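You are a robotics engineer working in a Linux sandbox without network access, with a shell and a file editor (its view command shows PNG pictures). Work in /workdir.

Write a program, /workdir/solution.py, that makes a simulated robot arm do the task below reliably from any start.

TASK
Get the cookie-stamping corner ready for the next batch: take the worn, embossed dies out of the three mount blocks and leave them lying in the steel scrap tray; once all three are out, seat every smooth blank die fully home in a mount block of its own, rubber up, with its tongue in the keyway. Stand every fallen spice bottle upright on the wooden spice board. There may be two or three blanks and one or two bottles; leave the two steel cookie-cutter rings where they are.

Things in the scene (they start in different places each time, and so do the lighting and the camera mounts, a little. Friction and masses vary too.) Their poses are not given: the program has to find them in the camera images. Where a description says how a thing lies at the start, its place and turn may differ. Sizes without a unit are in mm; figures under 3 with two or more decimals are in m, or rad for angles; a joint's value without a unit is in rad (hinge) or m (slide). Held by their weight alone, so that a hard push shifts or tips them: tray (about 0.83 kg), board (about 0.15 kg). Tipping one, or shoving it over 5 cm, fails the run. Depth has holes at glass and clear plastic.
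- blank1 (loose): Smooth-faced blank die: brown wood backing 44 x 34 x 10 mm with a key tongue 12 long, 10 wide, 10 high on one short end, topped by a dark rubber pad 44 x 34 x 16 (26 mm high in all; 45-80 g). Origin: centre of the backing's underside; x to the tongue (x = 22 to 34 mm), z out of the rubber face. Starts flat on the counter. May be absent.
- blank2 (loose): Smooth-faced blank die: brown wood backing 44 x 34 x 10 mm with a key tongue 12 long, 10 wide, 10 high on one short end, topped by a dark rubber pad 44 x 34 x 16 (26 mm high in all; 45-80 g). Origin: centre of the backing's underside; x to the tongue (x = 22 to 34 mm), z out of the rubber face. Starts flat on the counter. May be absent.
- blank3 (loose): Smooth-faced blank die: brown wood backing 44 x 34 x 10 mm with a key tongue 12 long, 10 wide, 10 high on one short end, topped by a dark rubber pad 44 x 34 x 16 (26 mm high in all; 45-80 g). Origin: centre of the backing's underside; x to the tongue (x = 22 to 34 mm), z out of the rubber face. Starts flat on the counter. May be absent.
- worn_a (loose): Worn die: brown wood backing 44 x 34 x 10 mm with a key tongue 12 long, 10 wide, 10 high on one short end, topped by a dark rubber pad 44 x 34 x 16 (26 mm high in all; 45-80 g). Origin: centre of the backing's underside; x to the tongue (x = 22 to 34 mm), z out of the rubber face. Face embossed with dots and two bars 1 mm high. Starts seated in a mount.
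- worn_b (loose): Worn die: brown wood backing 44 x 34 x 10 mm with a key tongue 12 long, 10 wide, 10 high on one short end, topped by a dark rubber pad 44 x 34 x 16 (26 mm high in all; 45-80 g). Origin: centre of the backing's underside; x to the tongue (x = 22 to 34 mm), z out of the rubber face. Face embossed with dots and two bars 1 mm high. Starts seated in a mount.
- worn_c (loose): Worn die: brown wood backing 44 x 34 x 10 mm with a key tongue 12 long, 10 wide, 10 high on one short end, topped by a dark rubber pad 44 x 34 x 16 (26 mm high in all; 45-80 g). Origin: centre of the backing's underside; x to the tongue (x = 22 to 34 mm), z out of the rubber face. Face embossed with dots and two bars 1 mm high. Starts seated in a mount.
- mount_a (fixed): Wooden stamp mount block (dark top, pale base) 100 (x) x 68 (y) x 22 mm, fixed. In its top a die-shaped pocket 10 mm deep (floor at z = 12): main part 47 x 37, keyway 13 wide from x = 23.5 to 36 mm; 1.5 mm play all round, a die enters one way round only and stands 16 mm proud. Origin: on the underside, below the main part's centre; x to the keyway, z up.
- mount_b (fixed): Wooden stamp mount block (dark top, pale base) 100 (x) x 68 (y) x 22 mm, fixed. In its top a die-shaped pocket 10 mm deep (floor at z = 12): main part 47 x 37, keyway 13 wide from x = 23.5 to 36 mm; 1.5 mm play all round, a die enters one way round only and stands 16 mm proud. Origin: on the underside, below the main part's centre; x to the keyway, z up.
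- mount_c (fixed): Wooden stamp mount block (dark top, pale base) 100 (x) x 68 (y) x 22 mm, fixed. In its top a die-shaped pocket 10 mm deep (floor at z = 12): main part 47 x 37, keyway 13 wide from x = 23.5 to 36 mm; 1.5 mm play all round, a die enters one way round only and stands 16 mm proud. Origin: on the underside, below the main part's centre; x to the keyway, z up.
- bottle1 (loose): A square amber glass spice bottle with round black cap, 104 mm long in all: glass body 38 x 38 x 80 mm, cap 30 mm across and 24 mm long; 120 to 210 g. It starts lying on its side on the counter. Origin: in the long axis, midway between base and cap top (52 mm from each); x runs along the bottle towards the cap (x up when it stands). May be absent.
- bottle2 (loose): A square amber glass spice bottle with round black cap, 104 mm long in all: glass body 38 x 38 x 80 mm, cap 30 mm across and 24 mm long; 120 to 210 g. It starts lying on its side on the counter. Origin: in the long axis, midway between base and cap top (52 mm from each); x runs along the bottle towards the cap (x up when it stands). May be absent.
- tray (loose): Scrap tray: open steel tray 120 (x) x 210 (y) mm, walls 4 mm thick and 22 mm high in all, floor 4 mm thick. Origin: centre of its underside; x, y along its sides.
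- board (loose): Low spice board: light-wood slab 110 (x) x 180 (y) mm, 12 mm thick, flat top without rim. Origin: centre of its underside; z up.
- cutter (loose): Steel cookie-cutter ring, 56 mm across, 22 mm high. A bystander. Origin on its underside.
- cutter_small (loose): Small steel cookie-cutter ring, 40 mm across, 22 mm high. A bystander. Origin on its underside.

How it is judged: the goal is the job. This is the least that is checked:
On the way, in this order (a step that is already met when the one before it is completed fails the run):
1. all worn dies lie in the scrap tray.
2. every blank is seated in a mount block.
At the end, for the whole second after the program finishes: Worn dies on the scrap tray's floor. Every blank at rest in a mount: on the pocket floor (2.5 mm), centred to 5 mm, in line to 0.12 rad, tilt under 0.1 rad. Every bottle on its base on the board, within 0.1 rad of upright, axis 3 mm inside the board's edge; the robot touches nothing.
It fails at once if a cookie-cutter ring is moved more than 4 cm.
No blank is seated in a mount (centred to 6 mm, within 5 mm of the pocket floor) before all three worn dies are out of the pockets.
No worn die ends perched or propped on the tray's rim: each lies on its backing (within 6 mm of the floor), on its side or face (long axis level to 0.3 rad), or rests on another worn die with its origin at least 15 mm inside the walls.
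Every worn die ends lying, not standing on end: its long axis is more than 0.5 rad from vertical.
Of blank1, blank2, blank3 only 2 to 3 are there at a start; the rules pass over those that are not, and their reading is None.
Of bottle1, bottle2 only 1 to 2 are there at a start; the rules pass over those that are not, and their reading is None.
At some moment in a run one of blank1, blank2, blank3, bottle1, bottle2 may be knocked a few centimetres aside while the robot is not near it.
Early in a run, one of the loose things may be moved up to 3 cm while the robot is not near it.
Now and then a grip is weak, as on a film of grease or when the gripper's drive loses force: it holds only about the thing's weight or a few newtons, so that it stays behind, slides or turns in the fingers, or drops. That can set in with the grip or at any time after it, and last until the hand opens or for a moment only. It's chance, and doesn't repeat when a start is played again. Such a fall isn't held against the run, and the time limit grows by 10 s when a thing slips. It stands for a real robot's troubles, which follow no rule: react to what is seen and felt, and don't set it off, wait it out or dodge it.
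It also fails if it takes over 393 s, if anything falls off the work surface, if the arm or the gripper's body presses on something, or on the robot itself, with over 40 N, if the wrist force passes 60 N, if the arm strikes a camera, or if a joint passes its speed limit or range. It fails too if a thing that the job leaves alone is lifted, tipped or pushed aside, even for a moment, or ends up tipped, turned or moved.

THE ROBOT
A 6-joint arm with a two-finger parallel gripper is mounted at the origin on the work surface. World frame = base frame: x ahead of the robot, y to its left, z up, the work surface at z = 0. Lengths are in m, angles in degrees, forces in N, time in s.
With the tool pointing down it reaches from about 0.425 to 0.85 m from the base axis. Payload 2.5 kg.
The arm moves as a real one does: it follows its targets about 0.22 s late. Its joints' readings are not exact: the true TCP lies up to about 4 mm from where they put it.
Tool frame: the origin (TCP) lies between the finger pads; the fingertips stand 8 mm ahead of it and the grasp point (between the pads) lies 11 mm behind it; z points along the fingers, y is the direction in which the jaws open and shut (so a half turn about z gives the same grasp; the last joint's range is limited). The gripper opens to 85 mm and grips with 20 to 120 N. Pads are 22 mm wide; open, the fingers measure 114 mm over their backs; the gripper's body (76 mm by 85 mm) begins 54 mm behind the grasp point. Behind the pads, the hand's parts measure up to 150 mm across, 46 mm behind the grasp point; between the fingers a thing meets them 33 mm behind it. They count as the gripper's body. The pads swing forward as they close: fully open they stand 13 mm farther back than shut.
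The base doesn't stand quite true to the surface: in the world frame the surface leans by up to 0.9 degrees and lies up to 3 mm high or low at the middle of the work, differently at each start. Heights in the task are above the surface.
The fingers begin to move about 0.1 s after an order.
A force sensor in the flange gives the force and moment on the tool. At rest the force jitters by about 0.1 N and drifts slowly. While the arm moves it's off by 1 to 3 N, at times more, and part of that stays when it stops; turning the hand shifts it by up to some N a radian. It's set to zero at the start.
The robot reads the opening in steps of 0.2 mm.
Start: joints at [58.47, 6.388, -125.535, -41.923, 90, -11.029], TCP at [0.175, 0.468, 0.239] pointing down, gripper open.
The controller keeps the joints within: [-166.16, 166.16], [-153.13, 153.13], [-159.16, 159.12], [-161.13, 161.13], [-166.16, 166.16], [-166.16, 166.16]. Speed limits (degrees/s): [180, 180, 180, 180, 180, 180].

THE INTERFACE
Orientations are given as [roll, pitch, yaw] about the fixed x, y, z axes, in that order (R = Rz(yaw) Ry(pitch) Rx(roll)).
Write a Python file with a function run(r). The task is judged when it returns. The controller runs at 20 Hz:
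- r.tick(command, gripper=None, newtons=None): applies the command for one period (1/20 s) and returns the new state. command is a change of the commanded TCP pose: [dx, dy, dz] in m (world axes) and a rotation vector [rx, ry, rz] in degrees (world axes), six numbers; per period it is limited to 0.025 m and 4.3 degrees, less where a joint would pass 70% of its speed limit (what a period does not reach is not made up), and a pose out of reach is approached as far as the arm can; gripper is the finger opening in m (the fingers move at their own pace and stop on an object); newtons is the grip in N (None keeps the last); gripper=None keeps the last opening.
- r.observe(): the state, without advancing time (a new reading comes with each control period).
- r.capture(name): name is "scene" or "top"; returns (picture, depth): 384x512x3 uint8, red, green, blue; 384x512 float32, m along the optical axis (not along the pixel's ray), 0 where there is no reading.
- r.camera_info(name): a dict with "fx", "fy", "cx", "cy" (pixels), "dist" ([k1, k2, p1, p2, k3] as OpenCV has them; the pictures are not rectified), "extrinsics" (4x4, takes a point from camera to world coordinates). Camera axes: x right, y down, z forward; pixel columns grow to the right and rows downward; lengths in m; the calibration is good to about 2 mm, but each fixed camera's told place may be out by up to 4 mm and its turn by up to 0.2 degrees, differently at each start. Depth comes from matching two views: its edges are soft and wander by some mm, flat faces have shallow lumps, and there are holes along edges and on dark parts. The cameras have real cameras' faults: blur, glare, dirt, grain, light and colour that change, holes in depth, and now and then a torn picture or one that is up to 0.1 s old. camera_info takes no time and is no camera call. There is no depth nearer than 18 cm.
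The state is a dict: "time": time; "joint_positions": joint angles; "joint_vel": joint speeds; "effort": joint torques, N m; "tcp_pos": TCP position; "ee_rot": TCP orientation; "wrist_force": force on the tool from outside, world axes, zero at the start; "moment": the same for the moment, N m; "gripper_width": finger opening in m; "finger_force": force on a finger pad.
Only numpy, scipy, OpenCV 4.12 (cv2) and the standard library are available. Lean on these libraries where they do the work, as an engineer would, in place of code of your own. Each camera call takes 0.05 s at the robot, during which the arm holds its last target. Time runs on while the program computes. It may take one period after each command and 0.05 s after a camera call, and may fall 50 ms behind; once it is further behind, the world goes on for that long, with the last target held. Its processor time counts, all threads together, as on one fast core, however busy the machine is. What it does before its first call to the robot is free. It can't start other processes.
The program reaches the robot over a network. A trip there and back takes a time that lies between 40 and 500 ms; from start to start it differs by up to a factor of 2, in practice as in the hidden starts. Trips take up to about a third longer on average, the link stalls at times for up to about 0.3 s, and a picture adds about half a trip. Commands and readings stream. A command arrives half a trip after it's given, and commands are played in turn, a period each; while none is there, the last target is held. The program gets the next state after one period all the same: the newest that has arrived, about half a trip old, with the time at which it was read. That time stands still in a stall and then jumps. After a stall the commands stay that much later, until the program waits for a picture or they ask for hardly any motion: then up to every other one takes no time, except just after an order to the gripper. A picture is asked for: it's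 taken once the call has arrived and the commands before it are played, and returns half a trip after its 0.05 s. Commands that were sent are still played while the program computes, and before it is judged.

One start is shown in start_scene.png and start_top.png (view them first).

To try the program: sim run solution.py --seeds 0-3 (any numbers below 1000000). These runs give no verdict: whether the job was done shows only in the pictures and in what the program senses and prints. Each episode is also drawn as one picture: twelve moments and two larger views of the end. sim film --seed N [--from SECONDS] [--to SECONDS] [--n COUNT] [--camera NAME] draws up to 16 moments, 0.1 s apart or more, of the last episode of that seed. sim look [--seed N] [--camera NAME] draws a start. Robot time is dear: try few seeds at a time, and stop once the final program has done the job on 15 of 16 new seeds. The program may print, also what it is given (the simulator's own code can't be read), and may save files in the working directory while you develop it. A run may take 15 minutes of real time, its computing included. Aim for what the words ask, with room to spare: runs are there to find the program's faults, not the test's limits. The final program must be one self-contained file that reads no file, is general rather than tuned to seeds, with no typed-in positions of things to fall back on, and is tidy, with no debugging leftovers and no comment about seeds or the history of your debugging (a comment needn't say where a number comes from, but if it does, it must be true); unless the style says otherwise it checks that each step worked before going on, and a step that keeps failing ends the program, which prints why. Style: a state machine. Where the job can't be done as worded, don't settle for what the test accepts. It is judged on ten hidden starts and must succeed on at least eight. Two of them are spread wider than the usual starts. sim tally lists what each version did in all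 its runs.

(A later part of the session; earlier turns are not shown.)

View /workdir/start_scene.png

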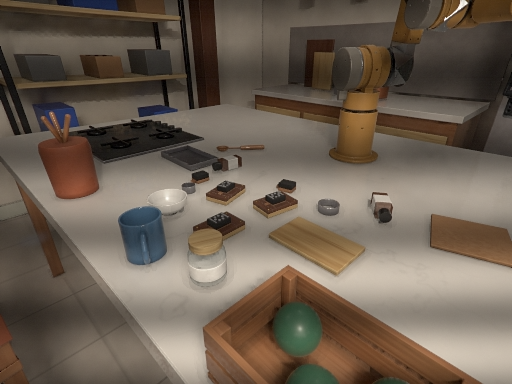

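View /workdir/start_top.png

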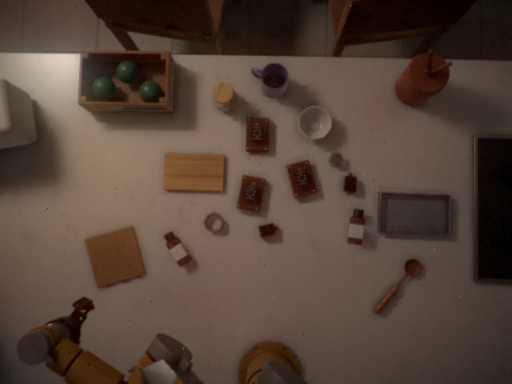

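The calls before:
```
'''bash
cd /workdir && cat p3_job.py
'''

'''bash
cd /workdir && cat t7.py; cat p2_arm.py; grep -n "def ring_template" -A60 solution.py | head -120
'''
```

```text
# --------------------------------------------------------------------------
# The job.
# --------------------------------------------------------------------------

TIME_LIMIT = 450                # the time allowed, with ample allowance for slips
DOUBT = 3                       # a disturbed die is examined closely at the next two looks
TRIES = 5                       # failures of one step in a row before the program gives up
GRIP_DEPTH = 12 * MM            # fingertips below a die's top; this keeps them clear of the mount
GRIP = 65                       # N
CARRY_SPEED = 0.35              # m/s
ROOM = 4 * MM                   # the gap the hand should keep from other things
PARK_BEARING, PARK_REACH, PARK_HEIGHT = np.radians(68), 0.5, 0.2


@dataclass
class Grasp:
    """A way to take a thing: the hand's pose as the camera would see it, and what the hand then holds."""
    pos: np.ndarray
    turn: np.ndarray
    width: float                # of the thing, between the pads
    opening: float
    foot: np.ndarray            # from the TCP to the middle of the face the thing will be set on, tool axes
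    flip: int                   # 1 if the hand is half a turn round
    gap: float = 0.0

    def turned(self, angle):
        """The hand's orientation once the thing is turned about the vertical."""
        return rot("z", angle) @ self.turn

    def over(self, spot, turn):
        """The TCP position that sets the thing on a spot."""
        return spot - turn @ self.foot


def lean_grasp(tips, yaw, tilt, flip, width, opening, base):
    """A grasp with the fingertips at `tips`; `base` is the middle of the face the thing will be set on."""
    turn = tool_turn(yaw, tilt, flip)
    pos = tips - tip_ahead(width) * turn[:, 2]
    return Grasp(pos, turn, width, opening, (base - pos) @ turn, flip)


def top_grasp(thing, yaw, flip, width, opening, tilt=0.0, aside=0.0, depth=GRIP_DEPTH, height=DIE_HEIGHT):
    """A grasp on a thing's upper part, for carrying it the way up it is."""
    tips = thing.at(z=thing.top - depth) + (aside - depth * np.tan(tilt) / 2) * heading(yaw)
    return lean_grasp(tips, yaw, tilt, flip, width, opening, thing.at(z=thing.top - height))


def block_points(thing, length, width, z, rim_only=False):
    x, y = np.meshgrid(np.linspace(-1, 1, int(length / 0.004)), np.linspace(-1, 1, int(width / 0.004)))
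    keep = np.maximum(np.abs(x), np.abs(y)) >= (1 if rim_only else 0)
    return thing.at(x[keep] * length / 2, y[keep] * width / 2, z)


class Job:
    """The state machine.  Each state is a method that does one step, checks it, and returns the next state."""

    def __init__(self, robot):
        self.robot = robot
        self.arm = self.camera = self.first_height = self.clutter = None
        self.mounts, self.dies, self.bottles = [], [], []
        self.tray = self.board = self.obstacles = None
        self.bottle_count = 0
        self.parked = True
        self.target = self.mount = self.grasp = self.destination = None
        self.failures = Counter()

    def run(self):
        state = self.survey
        while state is not None:
            try:
                if self.arm: print(f"DBG {self.arm.time:.1f} {state.__name__}")
                step = state.__name__
                state = state()
                self.failures[step] = 0
            except Failure as why:
                self.failures[step] += 1
                print(f"{step}: {why}")
                if self.failures[step] >= TRIES:
                    print(f"Giving up: the step '{step}' keeps failing ({why}).")
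                    return
                state = self.recover if self.mounts else self.survey
            if state is not None and self.arm and self.arm.time > TIME_LIMIT:
                print("Giving up: out of time.")
                return
        print(f"Job done after {self.arm.time:.0f} s.")

    # ---- looking -----------------------------------------------------------

    def survey(self):
        """The first look: place the camera and find the mounts."""
        frames = [self.robot.capture("top") for _ in range(4)]
        self.camera = Camera(self.robot.camera_info("top"), merge_frames(frames)[1])
        self.arm = Arm(self.robot, self.camera.lean)
        view = View(self.camera, frames)
        self.first_height = view.plan(view.height, 28 * MM)
        self.clutter = view.plan(view.height, 0.11) > 0.06
        self.mounts = view.find_mounts()
        self.dies = [self.seated_die(mount, worn=True) for mount in self.mounts]
        self.understand(view)
        return self.choose

    def look(self):
        """Move the arm out of the camera's view and see what the last step has done."""
        self.park_and_look()
        return self.choose

    def park_and_look(self):
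        if not self.parked:
            bearing = np.copysign(PARK_BEARING, self.arm.pos[1])
            self.travel(PARK_REACH * heading(bearing) + PARK_HEIGHT * UP, tool_turn(bearing))
            self.parked = True
        self.understand(View(self.camera, [self.robot.capture("top") for _ in range(3)]))

    @staticmethod
    def seated_die(mount, worn=False):
        return Thing(mount.pos, mount.key_yaw, POCKET_FLOOR + DIE_HEIGHT, floor=POCKET_FLOOR, worn=worn, mount=mount)

    def understand(self, view):
        """Bring the picture of the counter up to date."""
        self.tray = view.find_flat(tray_template, 20 * MM, self.tray)
        self.board = view.find_flat(board_template, BOARD_TOP, self.board)
        support = TRAY_FLOOR * self.tray.covers(GRID, 0.12, 0.21) + BOARD_TOP * self.board.covers(GRID, 0.11, 0.18)
        known = np.zeros_like(WORK_AREA)
        suspect = view.plan(view.height, 28 * MM) - self.first_height > 12 * MM
        found = []
        for mount in self.mounts:
            support[mount.covers(GRID, 0.1, 0.068)] = MOUNT_TOP
            suspect |= mount.covers(GRID, 0.09, 0.06)
            proud = view.die_in_pocket(mount) / MM
            mount.empty = proud.max() < 3
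            trusted = mount.home or mount.offset is None
            seated = 9 < proud.mean() < 23 if trusted else proud.min() > 9 and proud.max() < 24 and proud.mean() < 21
            mount.home &= seated
            if seated:
                found.append(self.seated_die(mount))
                known |= mount.covers(GRID, 0.064, 0.054)
            if mount.empty or mount.offset is None:
                mount.votes += view.keyway_votes(mount, mount.empty)
            print('DBG   mount', mount.pos.round(3), proud.round(), round(mount.votes, 1))
        self.bottles = view.find_bottles(support, self.clutter)
        self.bottle_count = max(self.bottle_count, len(self.bottles))
        for bottle in self.bottles:
            known |= near(bottle.pos, 0.055) if bottle.lie == "standing" else bottle.covers(GRID, 0.118, 0.052)
        self.follow_dies(found + view.find_dies(support, known, suspect), view)
        self.obstacles = np.vstack(
            [view.obstacles(), view.find_rings(known | self.tray.covers(GRID, 0.135, 0.225)),
             block_points(self.tray, 0.118, 0.208, TRAY_RIM, rim_only=True)]
            + [block_points(b, BOTTLE_LENGTH, BOTTLE_WIDTH, b.top) for b in self.bottles if b.lie != "standing"]
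            + [block_points(b, 0.046, 0.046, b.top - drop) for b in self.bottles if b.lie == "standing"
               for drop in (0.02, 0.05)])
        for d in [d for d in self.dies if not d.mount]: print('DBG   die', 'W' if d.worn else 'b', d.pos.round(3), round(np.degrees(d.yaw)), d.lie, 'top %.0f fit %.1f emb %.3f' % (d.top / MM, d.misfit, getattr(d, 'dbg', 0)), d.doubt > 0, np.round(getattr(d, 'dbg2', 0), 4))
        for d in self.bottles: print('DBG   bottle', d.pos.round(3), round(np.degrees(d.yaw)), d.lie, 'top %.0f fit %.1f' % (d.top / MM, d.misfit))
        print('DBG   tray', self.tray.pos.round(3), round(self.tray.misfit, 1), 'board', self.board.pos.round(3), round(self.board.misfit, 1))

    def follow_dies(self, found, view):
        """Tell worn dies from blanks by matching what is seen now with where each die was last."""
        held = self.target if self.arm.held_width else None
        tracks = [die for die in self.dies if die is not held]
        cost = np.array([[old.distance(new) + 0.3 * (new.embossed and not old.worn) + 0.01 * max(new.misfit - 6, 0)
                          for new in found] for old in tracks]).reshape(len(tracks), len(found))
        pairs = {found[j]: tracks[i] for i, j in zip(*linear_sum_assignment(cost))}
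        dies = [die for die in self.dies if die not in pairs.values()]
        for old in dies:
            if old is not held:
                old.lie, old.mount = "unseen", None
        for new in found:
            old = pairs.get(new)
            if old is None and (new.misfit > 7 or new.lie != "flat" or len(self.dies) >= 6):
                continue
            if old is not None:
                new.worn = old.worn
                moved = old.lie != "flat" or old.distance(new) > 12 * MM or new.floor >= MOUNT_TOP
                new.doubt = DOUBT - 1 if moved else max(old.doubt - 1, 0)
            if new.mount is None:
                view.examine_die(new)
            dies.append(new)
        self.dies = dies

    # ---- choosing ----------------------------------------------------------

    def scrapped(self, die):
        return die.lie in ("flat", "side", "face", "unseen") and self.tray.covers(die.pos, 0.092, 0.182)

    def stood(self, bottle):
        return bottle.lie == "standing" and self.board.covers(bottle.pos, 0.09, 0.16) and bottle.top > 0.105

    def urgency(self, die):
        """Dies that have strayed come first, then those with room to work; nearer before farther."""
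        room = self.probe_room(die.mount)[0] if die.mount and die.mount.offset is None else np.inf
        return not die.doubt, -min(room, 3 * ROOM), np.linalg.norm(die.pos)

    def choose(self):
        """Pick the next piece of work: worn dies first, then blanks, then bottles."""
        worn = [die for die in self.dies if die.worn and not self.scrapped(die)]
        blanks = [die for die in self.dies if not die.worn and not (die.mount and die.mount.home)]
        bottles = [bottle for bottle in self.bottles if not self.stood(bottle)]
        todo = [die for die in worn or blanks if die.lie != "unseen"]
        if todo:
            self.target = die = min(todo, key=self.urgency)
            self.mount = die.mount
            if die.mount and not die.worn:
                return self.press_blank
            if die.mount and die.mount.offset is None:
                return self.locate_pocket
            if die.lie == "end" or (die.lie in ("side", "face") and not die.worn):
                return self.pick_to_roll
            return self.pick_worn if die.worn else self.pick_blank
        if bottles:
            self.target = max(bottles, key=lambda b: self.board.covers(b.pos, 0.16, 0.23))
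            return self.pick_bottle
        if worn or blanks:
            raise Failure("a die is not in view")
        if len(self.bottles) < max(self.bottle_count, 1):
            raise Failure("a bottle is not in view")
        return None

    # ---- planning helpers --------------------------------------------------

    def to_robot(self, point):
        """Where the robot's readings put a point seen by the camera, going by the pockets located so far."""
        known = [mount for mount in self.mounts if mount.offset is not None]
        if not known:
            return point
        weights = [1 / (np.linalg.norm((point - mount.pos)[:2]) + 1 * MM) ** 2 for mount in known]
        return point + np.average([mount.offset for mount in known], axis=0, weights=weights)

    def others(self):
        """The obstacle points without those on the thing being worked on."""
        thing, points = self.target, self.obstacles
        if thing in self.bottles:
            size = (0.07, 0.07) if thing.lie == "standing" else (0.118, 0.054)
            return points[~thing.covers(points, *size)]
        fringe = thing.covers(points, 0.076, 0.056) & (points[:, 2] < thing.floor + 14 * MM)
        under = thing.mount.covers(points, 0.11, 0.078) if thing.mount else False
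        return points[~(thing.covers(points, 0.056, 0.046) | fringe | under)]

    def best_grasp(self, grasps):
        """The first reachable grasp with room around it, or else the roomiest; None if none is in reach."""
        points = self.others()
        points = points[np.linalg.norm(points - self.target.pos, axis=1) < 0.3]
        best = None
        for grasp in grasps:
            if self.arm.reaches(grasp.pos, grasp.turn):
                grasp.gap = min(clearance(points, grasp.pos, grasp.turn, w) for w in (grasp.opening, grasp.width))
                if grasp.gap >= ROOM:
                    return grasp
                if best is None or grasp.gap > best.gap + 0.5 * MM:
                    best = grasp
        return best

    def die_grasps(self, die, across, flips=(0, 1), tilt=0.0, aside=0.0):
        """Grasps across a die's "width" or "length", widest opening and least turn of the wrist first."""
        length, width, height = die.size
        yaw, size = (die.yaw, width) if across == "width" else (die.yaw + np.pi / 2, length)
        flips = sorted(flips, key=lambda flip: -heading(yaw + np.pi * flip) @ die.pos)
        return [top_grasp(die, yaw, flip, size, size + play * MM, tilt, aside, height=height)
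                for play in (16, 12, 9) for flip in flips]

    @staticmethod
    def bottle_grasps(bottle, tilt, flip, to_stand=True):
        """Grasps across a lying bottle's body, the deepest and widest first.  Just to move it, a poorer hold does."""
        floor = bottle.top - BOTTLE_WIDTH
        base = bottle.at(-BOTTLE_LENGTH / 2, 0, floor + BOTTLE_WIDTH / 2) if to_stand else bottle.at(z=floor)
        heights, places = ((9, 14), (-11, -2)) if to_stand else ((9, 14, 26), (-11, 8, -28))
        return [lean_grasp(bottle.at(x * MM, 0, floor + z * MM + PAD_WIDTH / 2 * abs(np.sin(tilt))), bottle.yaw,
                           tilt, flip, BOTTLE_WIDTH, BOTTLE_WIDTH + play * MM, base)
                for z, play, x in itertools.product(heights, (22, 15), places)]

    def carrying_grasps(self):
        """Ways to take the target as it lies; leaning the hand reaches one that lies too near or too far."""
        for tilt in np.radians((0, 14, -14, 28, -28, 42, -42, -55)):
            if self.target in self.bottles:
                for flip in (0, 1):
                    yield from self.bottle_grasps(self.target, tilt, flip, to_stand=False)
            else:
                for aside, across in itertools.product((0,) if tilt else (0, 9, -9), ("width", "length")):
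                    yield from self.die_grasps(self.target, across, tilt=tilt, aside=aside * MM)

    def free_spots(self, count):
        """Places on the bare counter with room for the hand, nearest to the target first."""
        taken = np.zeros(GRID_X.shape, np.uint8)
< truncated lines 282-400 >
...elf.arm
        arm.pause(0.15)
        self.note_left_at(spot, disturbed)
        arm.spread(min(arm.width + play, 0.085))
        arm.shift(-(0.03 if is_leant(arm.turn) else 0.018) * arm.turn[:, 2], speed=0.08)

    def note_left_at(self, place, disturbed):
        """Remember where the target has left the hand, to recognise it later and to keep clear of it now."""
        self.target.pos, self.target.doubt = place * [1, 1, 0], DOUBT * disturbed
        top = BOARD_TOP + BOTTLE_LENGTH if self.target in self.bottles else MOUNT_TOP + DIE_HEIGHT
        self.obstacles = np.vstack([self.obstacles, self.target.at(z=top)])

    def touch_top(self, top, turn, spread):
        """Press the shut fingers on a die's top; returns how much higher it is than expected."""
        pos = self.to_robot(top) + tip_ahead(0) * UP
        self.arm.spread(0.0, wait=False)
        self.travel(pos + spread * UP, turn)
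        self.arm.spread(0.0)
        touch = self.arm.feel(-UP, 2 * spread, spread / 2)
        if touch is None:
            raise Failure("the die's top is not where it was seen")
        return touch[2] - pos[2]

    # ---- worn dies ---------------------------------------------------------

    def probe_margins(self):
        """How far off a pocket's height may be, and the gap to leave around its die: wide until one has been felt."""
        blind = all(mount.offset is None for mount in self.mounts) or self.failures["locate_pocket"]
        return (11 * MM, 15 * MM) if blind else (5 * MM, 6 * MM)

    def probe_room(self, mount):
        """The room the hand has while it feels for a pocket, and the better side to push the die to."""
        gap = self.probe_margins()[1]
        points = self.obstacles[~mount.covers(self.obstacles, 0.106, 0.074)]
        turn, z = tool_turn(mount.yaw), POCKET_FLOOR + DIE_HEIGHT - GRIP_DEPTH + tip_ahead(0)
        behind = clearance(points, mount.at(-(DIE_LENGTH + PAD_WIDTH) / 2 - gap, 0, z), turn, 0.0)
        beside, side = max((clearance(points, mount.at(0, side * (gap + 3 * MM), z), turn, DIE_WIDTH + 2 * gap), side)
                           for side in (1, -1))
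        return min(behind, beside), side

    def locate_pocket(self):
        """Find a pocket by touch: feel its worn die's top, then push the die against the far wall and a side wall."""
        arm, mount = self.arm, self.mount
        spread, gap = self.probe_margins()
        print('DBG   room %.0f %d' % (self.probe_room(mount)[0] / MM, self.probe_room(mount)[1]))
        turn, along = tool_turn(mount.yaw), heading(mount.yaw)
        across = heading(mount.yaw + np.pi / 2) * self.probe_room(mount)[1]
        seen = mount.at(z=POCKET_FLOOR + DIE_HEIGHT)
        top = self.to_robot(seen) + self.touch_top(seen, turn, spread) * UP

        behind = (DIE_LENGTH + PAD_WIDTH) / 2
        arm.shift(4 * MM * UP)
        arm.shift(-(behind + gap) * along)
        arm.move(top - (behind + gap) * along + (tip_ahead(0) - GRIP_DEPTH) * UP, speed=0.04)
        touch = arm.feel(along, 2 * gap + 2 * POCKET_PLAY, gap / 2, force=2.2)
        if touch is None:
            raise Failure("the die's end was not felt")
        top += along * ((touch - top) @ along + behind - POCKET_PLAY)

        opening = DIE_WIDTH + 2 * gap + 2 * MM
        arm.shift(-2 * MM * along)
        arm.spread(opening)
        hold = top + (tip_ahead(DIE_WIDTH) - GRIP_DEPTH) * UP
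        arm.move(hold, speed=0.06)
        touch = arm.feel(across, 2 * gap + 2 * POCKET_PLAY, force=2.2)
        if touch is None:
            raise Failure("the die's side was not felt")
        top += across * ((touch - top) @ across - (opening - DIE_WIDTH) / 2 - POCKET_PLAY)
        print('DBG   offset', ((top - seen) / MM).round(1))
        if np.abs(top - self.to_robot(seen)).max() > gap:
            raise Failure("touch and sight disagree about the pocket")
        mount.offset = top - seen

        self.grasp = top_grasp(self.target, mount.yaw, 0, DIE_WIDTH, opening)
        arm.move(self.to_robot(self.grasp.pos))
        return self.pull_worn

    def pull_worn(self):
        """Grip the worn die that the fingers stand around, and draw it out of its pocket."""
        self.arm.settle()
        self.arm.grip((DIE_WIDTH, DIE_WIDTH), GRIP)
        self.arm.shift(15 * MM * UP, speed=0.04)
        return self.scrap_worn

    def pick_worn(self):
        """Take a worn die that has stayed in its pocket or has fallen somewhere."""
        grasp = self.best_grasp(self.carrying_grasps())
        if grasp is None:
            raise Failure("the worn die is out of reach")
        self.take(grasp)
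        return self.scrap_worn

    def tray_place(self):
        """A spot and hand turn in the tray with room for the die and, if possible, for the fingers beside it."""
        tray = self.tray
        others = [die for die in self.dies if die is not self.target and tray.covers(die.pos, 0.16, 0.25)]
        points = tray.local(np.vstack([block_points(die, die.size[0] + 0.016, die.size[1], 0) for die in others]
                                      + [np.zeros(3)]))[:, :2]

        def merit(place):
            away = np.abs(points - place)
            die_gap, finger_gap = ((away - half).max(1).min() for half in ((0.03, 0.017), (0.011, 0.035)))
            awkward = min(abs(place[1]), abs(abs(place[1]) - 0.058) + 1 * MM) + abs(place[0])
            return 100 * min(die_gap, ROOM) + 10 * min(finger_gap, 0.0) - awkward

        turns = [self.grasp.turned(tray.yaw - self.target.yaw + half) for half in (0, np.pi)]
        turns.sort(key=lambda turn: -turn[:, 0] @ tray.pos)
        places = np.array(list(itertools.product((0, -14, 14), range(-70, 71, 2)))) * MM
        for place, turn in itertools.product(sorted(places, key=merit, reverse=True), turns):
            spot = tray.at(*place, TRAY_FLOOR)
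            if self.arm.reaches(self.grasp.over(spot, turn), turn):
                return spot, turn
        raise Failure("the tray is out of reach")

    def scrap_worn(self):
        """Lay the worn die on the tray's floor; if it meets the rim or another die, look again once."""
        spot, turn = self.tray_place()
        early = self.set_down(spot, turn, above=28 * MM)
        if early > 14 * MM:
            self.arm.shift(20 * MM * UP)
            self.park_and_look()
            spot, turn = self.tray_place()
            early = self.set_down(spot, turn, above=32 * MM)
        self.let_go(spot, 9 * MM, disturbed=abs(early) > 4 * MM or self.target.lie != "flat")
        return self.look

    # ---- blanks ------------------------------------------------------------

    def pick_blank(self):
        """Centre a blank along its length, then take it across its width, the way round that suits a free mount."""
        die = self.target
        free = sorted((mount for mount in self.mounts if mount.empty),
                      key=lambda mount: (mount.refusals, die.distance(mount)))
        grasp = None
        for mount in free if die.lie == "flat" and die.floor < MOUNT_TOP else []:
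            flips = [flip for flip in (0, 1) if self.arm.reaches(mount.at(z=0.035), tool_turn(mount.key_yaw, 0, flip))]
            grasp = self.best_grasp(self.die_grasps(die, "width", flips))
            if grasp is not None:
                self.mount = mount
                break
        squeeze = self.best_grasp(self.die_grasps(die, "length"))
        print('DBG   gaps', [g and (round(g.gap / MM, 1), round(g.opening / MM)) for g in (grasp, squeeze)])
        if grasp is None or (grasp.gap < 0 and squeeze and squeeze.gap > grasp.gap + ROOM):
            return self.pick_to_move
        pos = self.to_robot(grasp.pos)
        if squeeze and squeeze.gap >= ROOM / 2:
            self.lower_around(squeeze, self.to_robot(squeeze.pos))
            self.arm.grip((DIE_LENGTH, DIE_LENGTH), LIGHT_GRIP)
            print('DBG   squeeze %.1f' % (self.arm.width / MM))
            self.arm.spread(DIE_LENGTH + 8 * MM)
        self.take(grasp, pos)
        return self.seat_blank

    def seat_blank(self):
        """Lower the blank into its pocket; where it lands on the rim, try again a little to one side."""
        arm, mount = self.arm, self.mount
        turn = tool_turn(mount.key_yaw, 0, self.grasp.flip)
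        spot = mount.at(z=POCKET_FLOOR)
        home = self.to_robot(self.grasp.over(spot, turn))
        self.travel(home + 18 * MM * UP, turn)
        for x, y in ((0, 0), (2.2, 0), (-2.2, 0), (0, 2), (0, -2), (4.4, 0), (-4.4, 0)):
            aim = home + mount.at(x * MM, y * MM) - mount.pos
            arm.move(np.r_[aim[:2], arm.pos[2]])
            touch = arm.feel(-UP, arm.pos[2] - home[2] + 8 * MM, arm.pos[2] - home[2] - 12 * MM, force=5.0)
            arm.check_hold()
            early = (arm.pos if touch is None else touch)[2] - home[2]
            print('DBG   seat', x, y, 'early %.1f' % (early / MM), touch is None)
            if early < 6 * MM:
                mount.home = abs(early) < 2.5 * MM
                self.let_go(spot, 12 * MM, disturbed=False)
                return self.look
            arm.shift(3 * MM * UP)
            if early > 14 * MM:
                break
        mount.refusals += 1
        raise Failure("the blank would not enter the pocket")

    def press_blank(self):
        """Press on a blank that looks seated and feel whether it is fully home; if not, take it out again."""
        mount = self.mount
        proud = self.touch_top(mount.at(z=POCKET_FLOOR + DIE_HEIGHT), tool_turn(mount.yaw), 12 * MM)
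        self.arm.shift(20 * MM * UP)
        print('DBG   proud %.1f' % (proud / MM))
        mount.home = abs(proud) < 1.5 * MM
        if mount.home:
            return self.look
        self.target.top += proud
        self.target.lie = "propped"
        return self.pick_to_move

    # ---- things that lie awkwardly -----------------------------------------

    def pick_to_move(self):
        """Take a thing that is propped, hemmed in or awkward to reach, to lay it on the open counter with its
        tongue, cap or rubber pointing away from the robot."""
        thing, grasp = self.target, self.best_grasp(self.carrying_grasps())
        if grasp is None:
            raise Failure("the thing is out of reach")
        pointing = thing.yaw + np.pi / 2 * (thing.lie in ("side", "end"))
        for change, spot in itertools.product(np.radians((0, 45, -45, 90, -90, 135, -135)), self.free_spots(3)):
            turn = grasp.turned(np.arctan2(spot[1], spot[0]) - pointing + change)
            if self.arm.reaches(grasp.over(spot, turn), turn):
                self.destination = spot, turn
                self.take(grasp)
                return self.put_down
        raise Failure("there is no place in reach to lay the thing")

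    def pick_to_roll(self):
        """Take a die that lies the wrong way up.  A quarter roll brings it from its face onto its end,
        and from its end or side onto its backing."""
        die = self.target
        if die.lie == "face":
            yaw, width, back, height = die.yaw, DIE_WIDTH, DIE_LENGTH / 2, DIE_HEIGHT
        else:
            length, _, height = die.size
            yaw, width, back = die.yaw + np.pi / 2, length, DIE_HEIGHT / 2
        middle = die.at(z=die.top - height / 2)

        def grasps(tilt, flip):
            tips = middle - 4 * MM * tool_turn(yaw, tilt)[:, 2]
            return [lean_grasp(tips, yaw, tilt, flip, width, width + play * MM, middle - back * heading(yaw))
                    for play in (20, 13)]

        grasp, self.destination = self.plan_roll(grasps, (45, 35, 55), self.free_spots(3))
        if grasp is None:
            return self.pick_to_move
        self.take(grasp)
        return self.put_down

    def put_down(self):
        """Lay what is held on the counter; the next look shows how it lies."""
        spot, turn = self.destination
        self.set_down(spot, turn, above=18 * MM)
        self.let_go(spot, 16 * MM, disturbed=True)
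        return self.look

    # ---- bottles -----------------------------------------------------------

    def board_spots(self):
        """Places on the board, the farthest from the robot or from a bottle already there first."""
        standing = [bottle.pos for bottle in self.bottles if bottle is not self.target
                    and self.board.covers(bottle.pos, 0.15, 0.22)]
        rows = (0, 25, -25) if self.bottle_count < 2 else (48, -48, 60, -60)
        spots = [self.board.at(0, y * MM, BOARD_TOP) for y in rows]
        if standing:
            spots = [spot for spot in spots if np.linalg.norm(spot - standing[0]) > 0.075] or spots
        elif self.bottle_count > 1:
            spots = sorted(spots[:2], key=lambda spot: -np.linalg.norm(spot))
        return spots

    def pick_bottle(self):
        """Take a lying bottle with the hand leant towards its cap, or a misplaced standing one by its cap."""
        bottle, spots = self.target, self.board_spots()
        if bottle.lie == "standing":
            yaws = np.arctan2(bottle.pos[1], bottle.pos[0]) + np.radians((0, 45, -45, 90))
            grasp = self.best_grasp(top_grasp(bottle, yaw, 0, CAP_WIDTH, 0.056, depth=17 * MM, height=BOTTLE_LENGTH)
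                                    for yaw in yaws)
            if grasp is None:
                raise Failure("the bottle is out of reach")
            self.destination = spots[0], tool_turn(self.board.yaw + np.pi * (heading(self.board.yaw) @ spots[0] < 0))
        else:
            grasp, self.destination = self.plan_roll(partial(self.bottle_grasps, bottle), (35, 42, 25, 15), spots)
            if grasp is None:
                return self.pick_to_move
        self.take(grasp)
        return self.stand_bottle

    def stand_bottle(self):
        """Set the bottle on the board; the next look shows whether it stands."""
        spot, turn = self.destination
        self.set_down(spot, turn, above=32 * MM)
        self.let_go(spot, 24 * MM, disturbed=False)
        return self.look

    # ---- recovery ----------------------------------------------------------

    def recover(self):
        """After a failed step: lay down what is still held, or note where it fell, and free the hand."""
        arm = self.arm
        if arm.held_width and arm.lost_at is None:
            spot = self.free_spots(1)[0]
            pos = arm.pos * [1, 1, 0]
            swing = np.arctan2(spot[1], spot[0]) - np.arctan2(pos[1], pos[0])
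            arm.shift(15 * MM * UP)
            self.destination = spot, rot("z", swing) @ arm.turn
            return self.put_down
        if not self.parked or arm.lost_at is not None:
            if arm.lost_at is not None:
                self.note_left_at(arm.lost_at, disturbed=True)
                print('DBG   lost at', arm.lost_at.round(3))
            self.target.doubt = DOUBT
            if arm.closing:
                arm.spread(min(arm.width + 8 * MM, 0.085))
            arm.shift(30 * MM * UP, speed=0.1)
        return self.look


def run(r):
    Job(r).run()
```

```text
import pickle,glob,sys
exec(open('p0_head.py').read()+open('p1_vision.py').read())
out=[]
for f in sorted(glob.glob('data/r*.pkl')):
    d=pickle.load(open(f,'rb'))
    G=[[f for _,f in g] for t,g in itertools.groupby(d['caps'],lambda c:c[0])]
    cam=Camera(d['info'],merge_frames(G[0])[1]);T=B=M=None;R=[]
    for g in G:
        v=View(cam,g[-3:]);M=M or v.find_mounts();T=v.find_flat(tray_template,.02,T);B=v.find_flat(board_template,.012,B)
        sup=.004*T.covers(GRID,.12,.21)+.012*B.covers(GRID,.11,.18);hid=T.covers(GRID,.128,.218)|B.covers(GRID,.114,.184)
        for m in M:sup[m.covers(GRID,.1,.068)]=.022;hid|=m.covers(GRID,.104,.072)
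        for b in v.find_bottles(sup,sup>1):hid|=b.covers(GRID,.108,.044)
        r=v.find_rings(hid);R+=[(p,rad,sc) for p,rad,sc in r]
    C=[]
    for p,rad,sc in R:
        for c in C:
            if np.linalg.norm(c[0][0]-p)<.012:c.append((p,rad,sc));break
        else:C.append([(p,rad,sc)])
    print(f,len(G),' | '.join('(%.2f %.2f) r%s n%d s%.2f-%.2f sp%.0f'%(*c[0][0][:2],sorted({round(x[1]*1e3) for x in c}),len(c),min(x[2] for x in c),max(x[2] for x in c),1e3*np.ptp([x[0] for x in c],axis=0).max()) for c in C if len(c)>2 or max(x[2] for x in c)>.12))
# --------------------------------------------------------------------------
# The arm: kinematics, smooth moves, moves by feel, and the gripper.
# --------------------------------------------------------------------------

PERIOD = 0.05
START_JOINTS = np.radians([58.47, 6.388, -125.535, -41.923, 90, -11.029])
# Link lengths, fitted to the robot's own joint and TCP readings.
SHOULDER, UPPER_ARM, FOREARM, SIDE_STEP, WRIST, TOOL = 0.3138, 0.35404, 0.30158, 0.09566, 0.22698, 0.22484
JOINT_LOW = np.radians([-120, -60, -152, -143, 17, -164.5])
JOINT_HIGH = np.radians([120, 110, -15, 100, 163, 164.5])
JOINT_MARGIN = np.radians(3)    # planned poses keep this far inside the limits
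LOWEST_WRIST = 0.11
TOP_SPEED, TOP_TURN, TOP_JOINT_SPEED = 0.45, np.radians(78), np.radians(95)
TOP_ACCELERATION, TOP_TURN_ACCELERATION = 0.9, np.radians(220)
LEAD, TOUCH_LEAD = 3.6 * MM, 2.4 * MM       # see `Arm.feel`
ROUTE_SHARES = np.linspace(0, 1, 11)
LIGHT_GRIP = 20                 # N
PAD_WIDTH, FINGER_THICKNESS = 22 * MM, 14.5 * MM


def tool_turn(yaw, tilt=0.0, flip=0):
    """The tool pointing down with its x along `yaw`, then leant over to the side of `yaw`; flip is a half turn."""
    return rot("z", yaw) @ rot("y", tilt) @ rot("x", np.pi) @ rot("z", np.pi * flip)


def is_leant(turn):
    return turn[2, 2] > -0.98


def tip_ahead(opening):
    """How far the fingertips stand ahead of the TCP; they swing back as the fingers open."""
    return 8 * MM - 13 * MM * (opening / (85 * MM)) ** 2.5


def forward(q):
    """TCP position and orientation for the joint angles."""
    lower = q[1] - q[2]
    pitch = lower + q[3]
    base = rot("z", q[0])
    turn = base @ rot("y", pitch) @ rot("z", q[4] - np.pi / 2) @ rot("y", np.pi / 2) @ rot("z", q[5] + np.pi)
    links = np.array([UPPER_ARM, FOREARM, WRIST])
    angles = np.array([q[1], lower, pitch])
    return base @ [links @ np.sin(angles), SIDE_STEP, SHOULDER + links @ np.cos(angles)] + TOOL * turn[:, 2], turn


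def inverse(pos, turn, margin=0.0):
    """The joint angles for a TCP pose, elbow up, or None if the pose is out of the arm's safe range."""
    centre = pos - TOOL * turn[:, 2]
    reach = np.hypot(centre[0], centre[1])
    if reach < 0.2:
        return None
    q1 = np.arctan2(centre[1], centre[0]) - np.arcsin(SIDE_STEP / reach)
    m = rot("z", -q1) @ turn
    swing = np.arcsin(np.clip(m[1, 2], -1, 1))
    pitch = np.arctan2(-m[2, 2], m[0, 2])
    rest = (rot("y", pitch) @ rot("z", swing) @ rot("y", np.pi / 2)).T @ m
    out = np.sqrt(reach ** 2 - SIDE_STEP ** 2) - WRIST * np.sin(pitch)
    up = centre[2] - WRIST * np.cos(pitch) - SHOULDER
    cosine = (out ** 2 + up ** 2 - UPPER_ARM ** 2 - FOREARM ** 2) / (2 * UPPER_ARM * FOREARM)
    if abs(cosine) > 1 or up + SHOULDER < LOWEST_WRIST + 0.2 * margin:
        return None
    bend = np.arccos(cosine)
    q2 = np.arctan2(out, up) - np.arctan2(FOREARM * np.sin(bend), UPPER_ARM + FOREARM * np.cos(bend))
    q = np.array([q1, q2, -bend, pitch - q2 - bend, swing + np.pi / 2, np.arctan2(-rest[1, 0], -rest[0, 0])])
    return q if (q > JOINT_LOW + margin).all() and (q < JOINT_HIGH - margin).all() else None


def turn_between(a, b):
    return Rotation.from_matrix(b @ a.T).as_rotvec()


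class Arm:
    """Drives the robot.  Poses are the robot's own, leant like the counter so that z is the counter's normal."""

    def __init__(self, robot, lean):
        self.robot, self.lean = robot, lean
        pos, turn = forward(START_JOINTS)
        self.pos, self.turn = self._from_world(pos), lean.T @ turn
        self.history = deque([robot.observe()], maxlen=12)
        self.stalled = False
        self.closing = False        # the fingers' last order was to shut
        self.held_width = None      # the opening on the thing in the hand
        self.lost_at = None         # where the hand was when that thing left it

    def _from_world(self, pos):
        return self.lean.T @ (pos - WORK_MIDDLE) + WORK_MIDDLE

    def joints(self, pos, turn, margin=0.0):
        return inverse(self.lean @ (pos - WORK_MIDDLE) + WORK_MIDDLE, self.lean @ turn, margin)

    def reaches(self, pos, turn):
        """Whether the arm can take a pose with room to spare, and rise from it to travelling height."""
        heights = np.linspace(pos[2] - 10 * MM, 0.21 if is_leant(turn) else 0.12, 4)
        return all(self.joints(np.r_[pos[:2], z], turn, JOINT_MARGIN) is not None for z in heights)

    @property
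    def state(self):
        return self.history[-1]

    @property
    def time(self):
        return self.state["time"]

    @property
    def read_pos(self):
        return self._from_world(np.asarray(self.state["tcp_pos"]))

    @property
    def read_turn(self):
        return self.lean.T @ Rotation.from_euler("xyz", self.state["ee_rot"], degrees=True).as_matrix()

    @property
    def width(self):
        return self.state["gripper_width"]

    def _recent(self, key, count):
        return np.array([state[key] for state in list(self.history)[-count:]])

    def tick(self, pos=None, turn=None, **gripper):
        """One control period towards a pose close to the commanded one; without a pose the arm holds still."""
        command = np.zeros(6)
        if pos is not None:
            command[:3], self.pos = self.lean @ (pos - self.pos), pos
        if turn is not None:
            command[3:], self.turn = np.degrees(self.lean @ turn_between(self.turn, turn)), turn
        state = self.robot.tick(command.tolist(), **gripper)
        self.stalled = state["time"] <= self.time
        if not self.stalled:
            self.history.append(state)
        if self.held_width and self.lost_at is None and self.width < self.held_width - 12 * MM:
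            self.lost_at = self.read_pos

    def wait(self, done, seconds):
        """Hold still until `done()`; False if the time runs out first."""
        for _ in range(round(seconds / PERIOD)):
            if done():
                return True
            self.tick()
        return done()

    def pause(self, seconds):
        self.wait(lambda: False, seconds)

    def _still(self):
        return np.ptp(self._recent("joint_positions", 3), axis=0).max() < 0.04

    def settle(self):
        """Wait until the arm has caught up with its commands."""
        self.wait(lambda: np.linalg.norm(self.read_pos - self.pos) < 1.0 * MM and self._still()
                  and np.linalg.norm(turn_between(self.read_turn, self.turn)) < 0.01, 1.8)

    def route(self, start, end):
        """The way between two poses, as a function of the share done: round the base rather than across it, with the
        wrist joints turning evenly.  None if it leaves the arm's reach."""
        ends = [self.joints(*start), self.joints(*end)]
        if ends[0] is None or ends[1] is None:
            return None
        polar = [np.array([np.hypot(p[0], p[1]), np.arctan2(p[1], p[0]), p[2]]) for p in (start[0], end[0])]

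        def pose(share):
            radius, bearing, z = polar[0] + share * (polar[1] - polar[0])
            return radius * heading(bearing) + z * UP, self.lean.T @ forward(ends[0] + share * (ends[1] - ends[0]))[1]

        return pose if all(self.joints(*pose(share)) is not None for share in ROUTE_SHARES) else None

    def move(self, pos, turn=None, speed=TOP_SPEED):
        """Go smoothly to a pose, slowly enough for the controller to carry out every command in full."""
        pose = self.route((self.pos, self.turn), (pos, self.turn if turn is None else turn))
        if pose is None:
            raise Failure("a move would leave the arm's reach")
        path = [pose(share) for share in ROUTE_SHARES]
        angles = [self.joints(*p) for p in path]
        pieces = len(path) - 1
        length = pieces * max(np.linalg.norm(b[0] - a[0]) for a, b in zip(path, path[1:]))
        spin = pieces * max(np.linalg.norm(turn_between(a[1], b[1])) for a, b in zip(path, path[1:]))
        sweep = pieces * np.abs(np.diff(angles, axis=0)).max()
        cruise = max(length / speed, spin / TOP_TURN, sweep / TOP_JOINT_SPEED)
        brisk = np.sqrt(np.pi / 2 * max(length / TOP_ACCELERATION, max(spin, sweep) / TOP_TURN_ACCELERATION))
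        cruise = max(cruise, brisk, PERIOD)
        ramp = max(brisk ** 2 / cruise, PERIOD)
        count = int(np.ceil((cruise + ramp) / PERIOD))
        t = (np.arange(count) + 0.5) * (cruise + ramp) / count
        pace = 1 - np.cos(np.pi * np.minimum(np.minimum(t, cruise + ramp - t) / ramp, 1))
        for share in np.cumsum(pace) / pace.sum():
            self.tick(*pose(share))
            self.check_hold()

    def shift(self, step, speed=TOP_SPEED):
        self.move(self.pos + step, speed=speed)

    def feel(self, direction, reach, expected=np.inf, force=4.0):
        """Creep until something pushes back, then ease off.  Returns the TCP at the touch, or None if there is none.

        The command never leads the last reading by more than a few mm, and by less from the `expected` distance on,
        which bounds the force whatever the network's delay.  Sideways touches are felt through the moment, which is
        far less noisy than the force."""
        sideways = abs(direction[2]) < 0.5
        key = "moment" if sideways else "wrist_force"
        self.settle()
        start, zero = self.pos, self._recent(key, 4).mean(0)

        def push():
            change = self._recent(key, 2).mean(0) - zero
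            return np.linalg.norm(change) / TOOL if sideways else -change @ direction

        idle = 0.0
        while idle < 1.8:
            self.check_hold()
            sent, done = (self.pos - start) @ direction, (self.read_pos - start) @ direction
            lead = LEAD if sent < expected else TOUCH_LEAD
            step = min(reach - sent, done + lead - sent, 2 * lead * PERIOD)
            if push() > force:
                if self.wait(lambda: push() > 1.3 * force, 0.4):
                    break
                force *= 1.3
            elif done > reach - 0.6 * MM:
                return None
            elif step > 0.02 * MM:
                self.tick(self.pos + step * direction)
                idle = 0.0
            else:
                self.tick()
                idle += PERIOD * (not self.stalled)
        touch = self.read_pos
        self.tick(self.pos + direction * ((touch - self.pos) @ direction - 0.3 * MM))
        return touch

    def spread(self, opening, wait=True):
        """Set the fingers to an opening, letting go of what they hold."""
        self.held_width = self.lost_at = None
        self.closing = opening == 0
        self.tick(gripper=opening, newtons=LIGHT_GRIP if opening == 0 else None)
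        if wait and not self.wait(lambda: abs(self.width - opening) < 1.5 * MM, 3.0):
            raise Failure("the fingers did not reach their opening")

    def grip(self, widths, newtons):
        """Close, gently at first, on a thing whose width lies in a range."""
        before, self.closing = self.width, True
        for opening in np.arange(before, widths[0] - 6 * MM, -2.5 * MM):
            self.tick(gripper=opening, newtons=LIGHT_GRIP)
        self.tick(gripper=0.0, newtons=newtons)
        self.wait(lambda: self.width < before - 1 * MM and np.ptp(self._recent("gripper_width", 5)) < 0.25 * MM, 2.5)
        if not widths[0] - 4.5 * MM < self.width < widths[1] + 2.5 * MM:
            raise Failure(f"the fingers closed to {self.width / MM:.0f} mm, not on the thing's {widths[0] / MM:.0f} mm")
        self.held_width, self.lost_at = self.width, None

    def check_hold(self):
        if self.lost_at is not None:
            raise Failure("the thing slipped out of the fingers")


def clearance(points, pos, turn, opening):
    """The least gap between the hand or wrist and the obstacle points; negative if they overlap."""
    points = points[np.abs(points - pos).max(1) < 0.4]
    if not len(points):
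        return 1.0
    p = (points - pos) @ turn
    p = np.c_[np.abs(p[:, :2]), tip_ahead(opening) - p[:, 2]]
    half = opening / 2
    gap = 1.0
    for x, y, near_end, far_end in ((PAD_WIDTH / 2, half + FINGER_THICKNESS, 0.0, 0.045),
                                    (0.020, half + 0.028, 0.036, 0.07),
                                    (0.038, 0.075, 0.062, 0.15),
                                    (0.055, 0.055, 0.15, 0.29)):
        out = np.c_[p[:, 0] - x, p[:, 1] - y, np.maximum(near_end - p[:, 2], p[:, 2] - far_end)]
        gap = min(gap, (np.linalg.norm(np.maximum(out, 0), axis=1) + np.minimum(out.max(1), 0)).min())
    return gap


190:def ring_template(radius):
191-    def template(x, y):
192-        off = np.hypot(x, y) - radius
193-        return 8 * np.exp(-off ** 2 / 32), np.exp(-off ** 2 / 120)
194-    return template
195-
196-
197-def near(pos, radius):
198-    """The grid cells within a radius of a place."""
199-    return np.hypot(GRID_X - pos[0], GRID_Y - pos[1]) < radius
200-
201-
202-def match(height, template, size, allowed, degrees):
203-    """The pose, among the allowed cells and the given turns, at which a template best fits a height map."""
204-    half = int(size / 2 / CELL) + 1
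205-    rows, cols = np.nonzero(allowed)
206-    window = np.s_[max(rows.min() - half, 0):rows.max() + half + 1, max(cols.min() - half, 0):cols.max() + half + 1]
207-    h = (height[window] / MM).astype(np.float32)
208-    gx, gy = np.mgrid[-half:half + 1, -half:half + 1] * CELL / MM
209-    best = Thing(None, 0.0, misfit=np.inf)
210-    for yaw in np.radians(degrees):
211-        c, s = np.cos(yaw), np.sin(yaw)
212-        shape, weight = template(c * gx + s * gy, c * gy - s * gx)
213-        weight = weight / weight.sum()
214-        cost = cv2.filter2D(h * h, -1, weight) - 2 * cv2.filter2D(h, -1, weight * shape) + (weight * shape ** 2).sum()
215-        cost[~allowed[window]] = np.inf
216-        cell = np.unravel_index(np.argmin(cost), cost.shape)
217-        misfit = np.sqrt(max(cost[cell], 0))
218-        if misfit < best.misfit:
219-            best = Thing(GRID[window][cell].copy(), yaw, misfit=misfit)
220-    return best
221-
222-
223-def match_finely(height, template, size, allowed, span, step):
224-    """`match` over a span of turns, then again in small steps around the best."""
225-    rough = match(height, template, size, allowed, np.arange(0, span, step))
226-    turns = np.degrees(rough.yaw) + np.linspace(-0.6, 0.6, 7) * step
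227-    return match(height, template, size, near(rough.pos, 8 * MM), turns)
228-
229-
230-def blobs(mask, least):
231-    """The connected parts of a mask that have at least so many cells."""
232-    labels, _ = ndimage.label(mask)
233-    sizes = np.bincount(labels.ravel())
234-    return [labels == k for k in np.nonzero(sizes >= least)[0] if k]
235-
236-
237-class View:
238-    """What the top camera shows at one moment."""
239-
240-    def __init__(self, camera, frames):
241-        self.camera = camera
242-        self.picture, depth = merge_frames(frames)
243-        self.grey = self.picture.mean(2)
244-        self.holes = (depth == 0).astype(np.float32)
245-        self.points = camera.points(depth)
246-        nearest = ndimage.distance_transform_edt(depth == 0, return_distances=False, return_indices=True)
247-        counter = cv2.blur(cv2.dilate(cv2.blur(self.grey, (5, 5)), np.ones((21, 21))), (21, 21))
248-        self.shade = np.clip(1 - self.grey / counter, 0, 1)
249-        glare = (depth == 0) & (self.shade < 0.1)
250-        self.height = np.where(glare, 0, self.points[..., 2][tuple(nearest)]).astype(np.float32)
```

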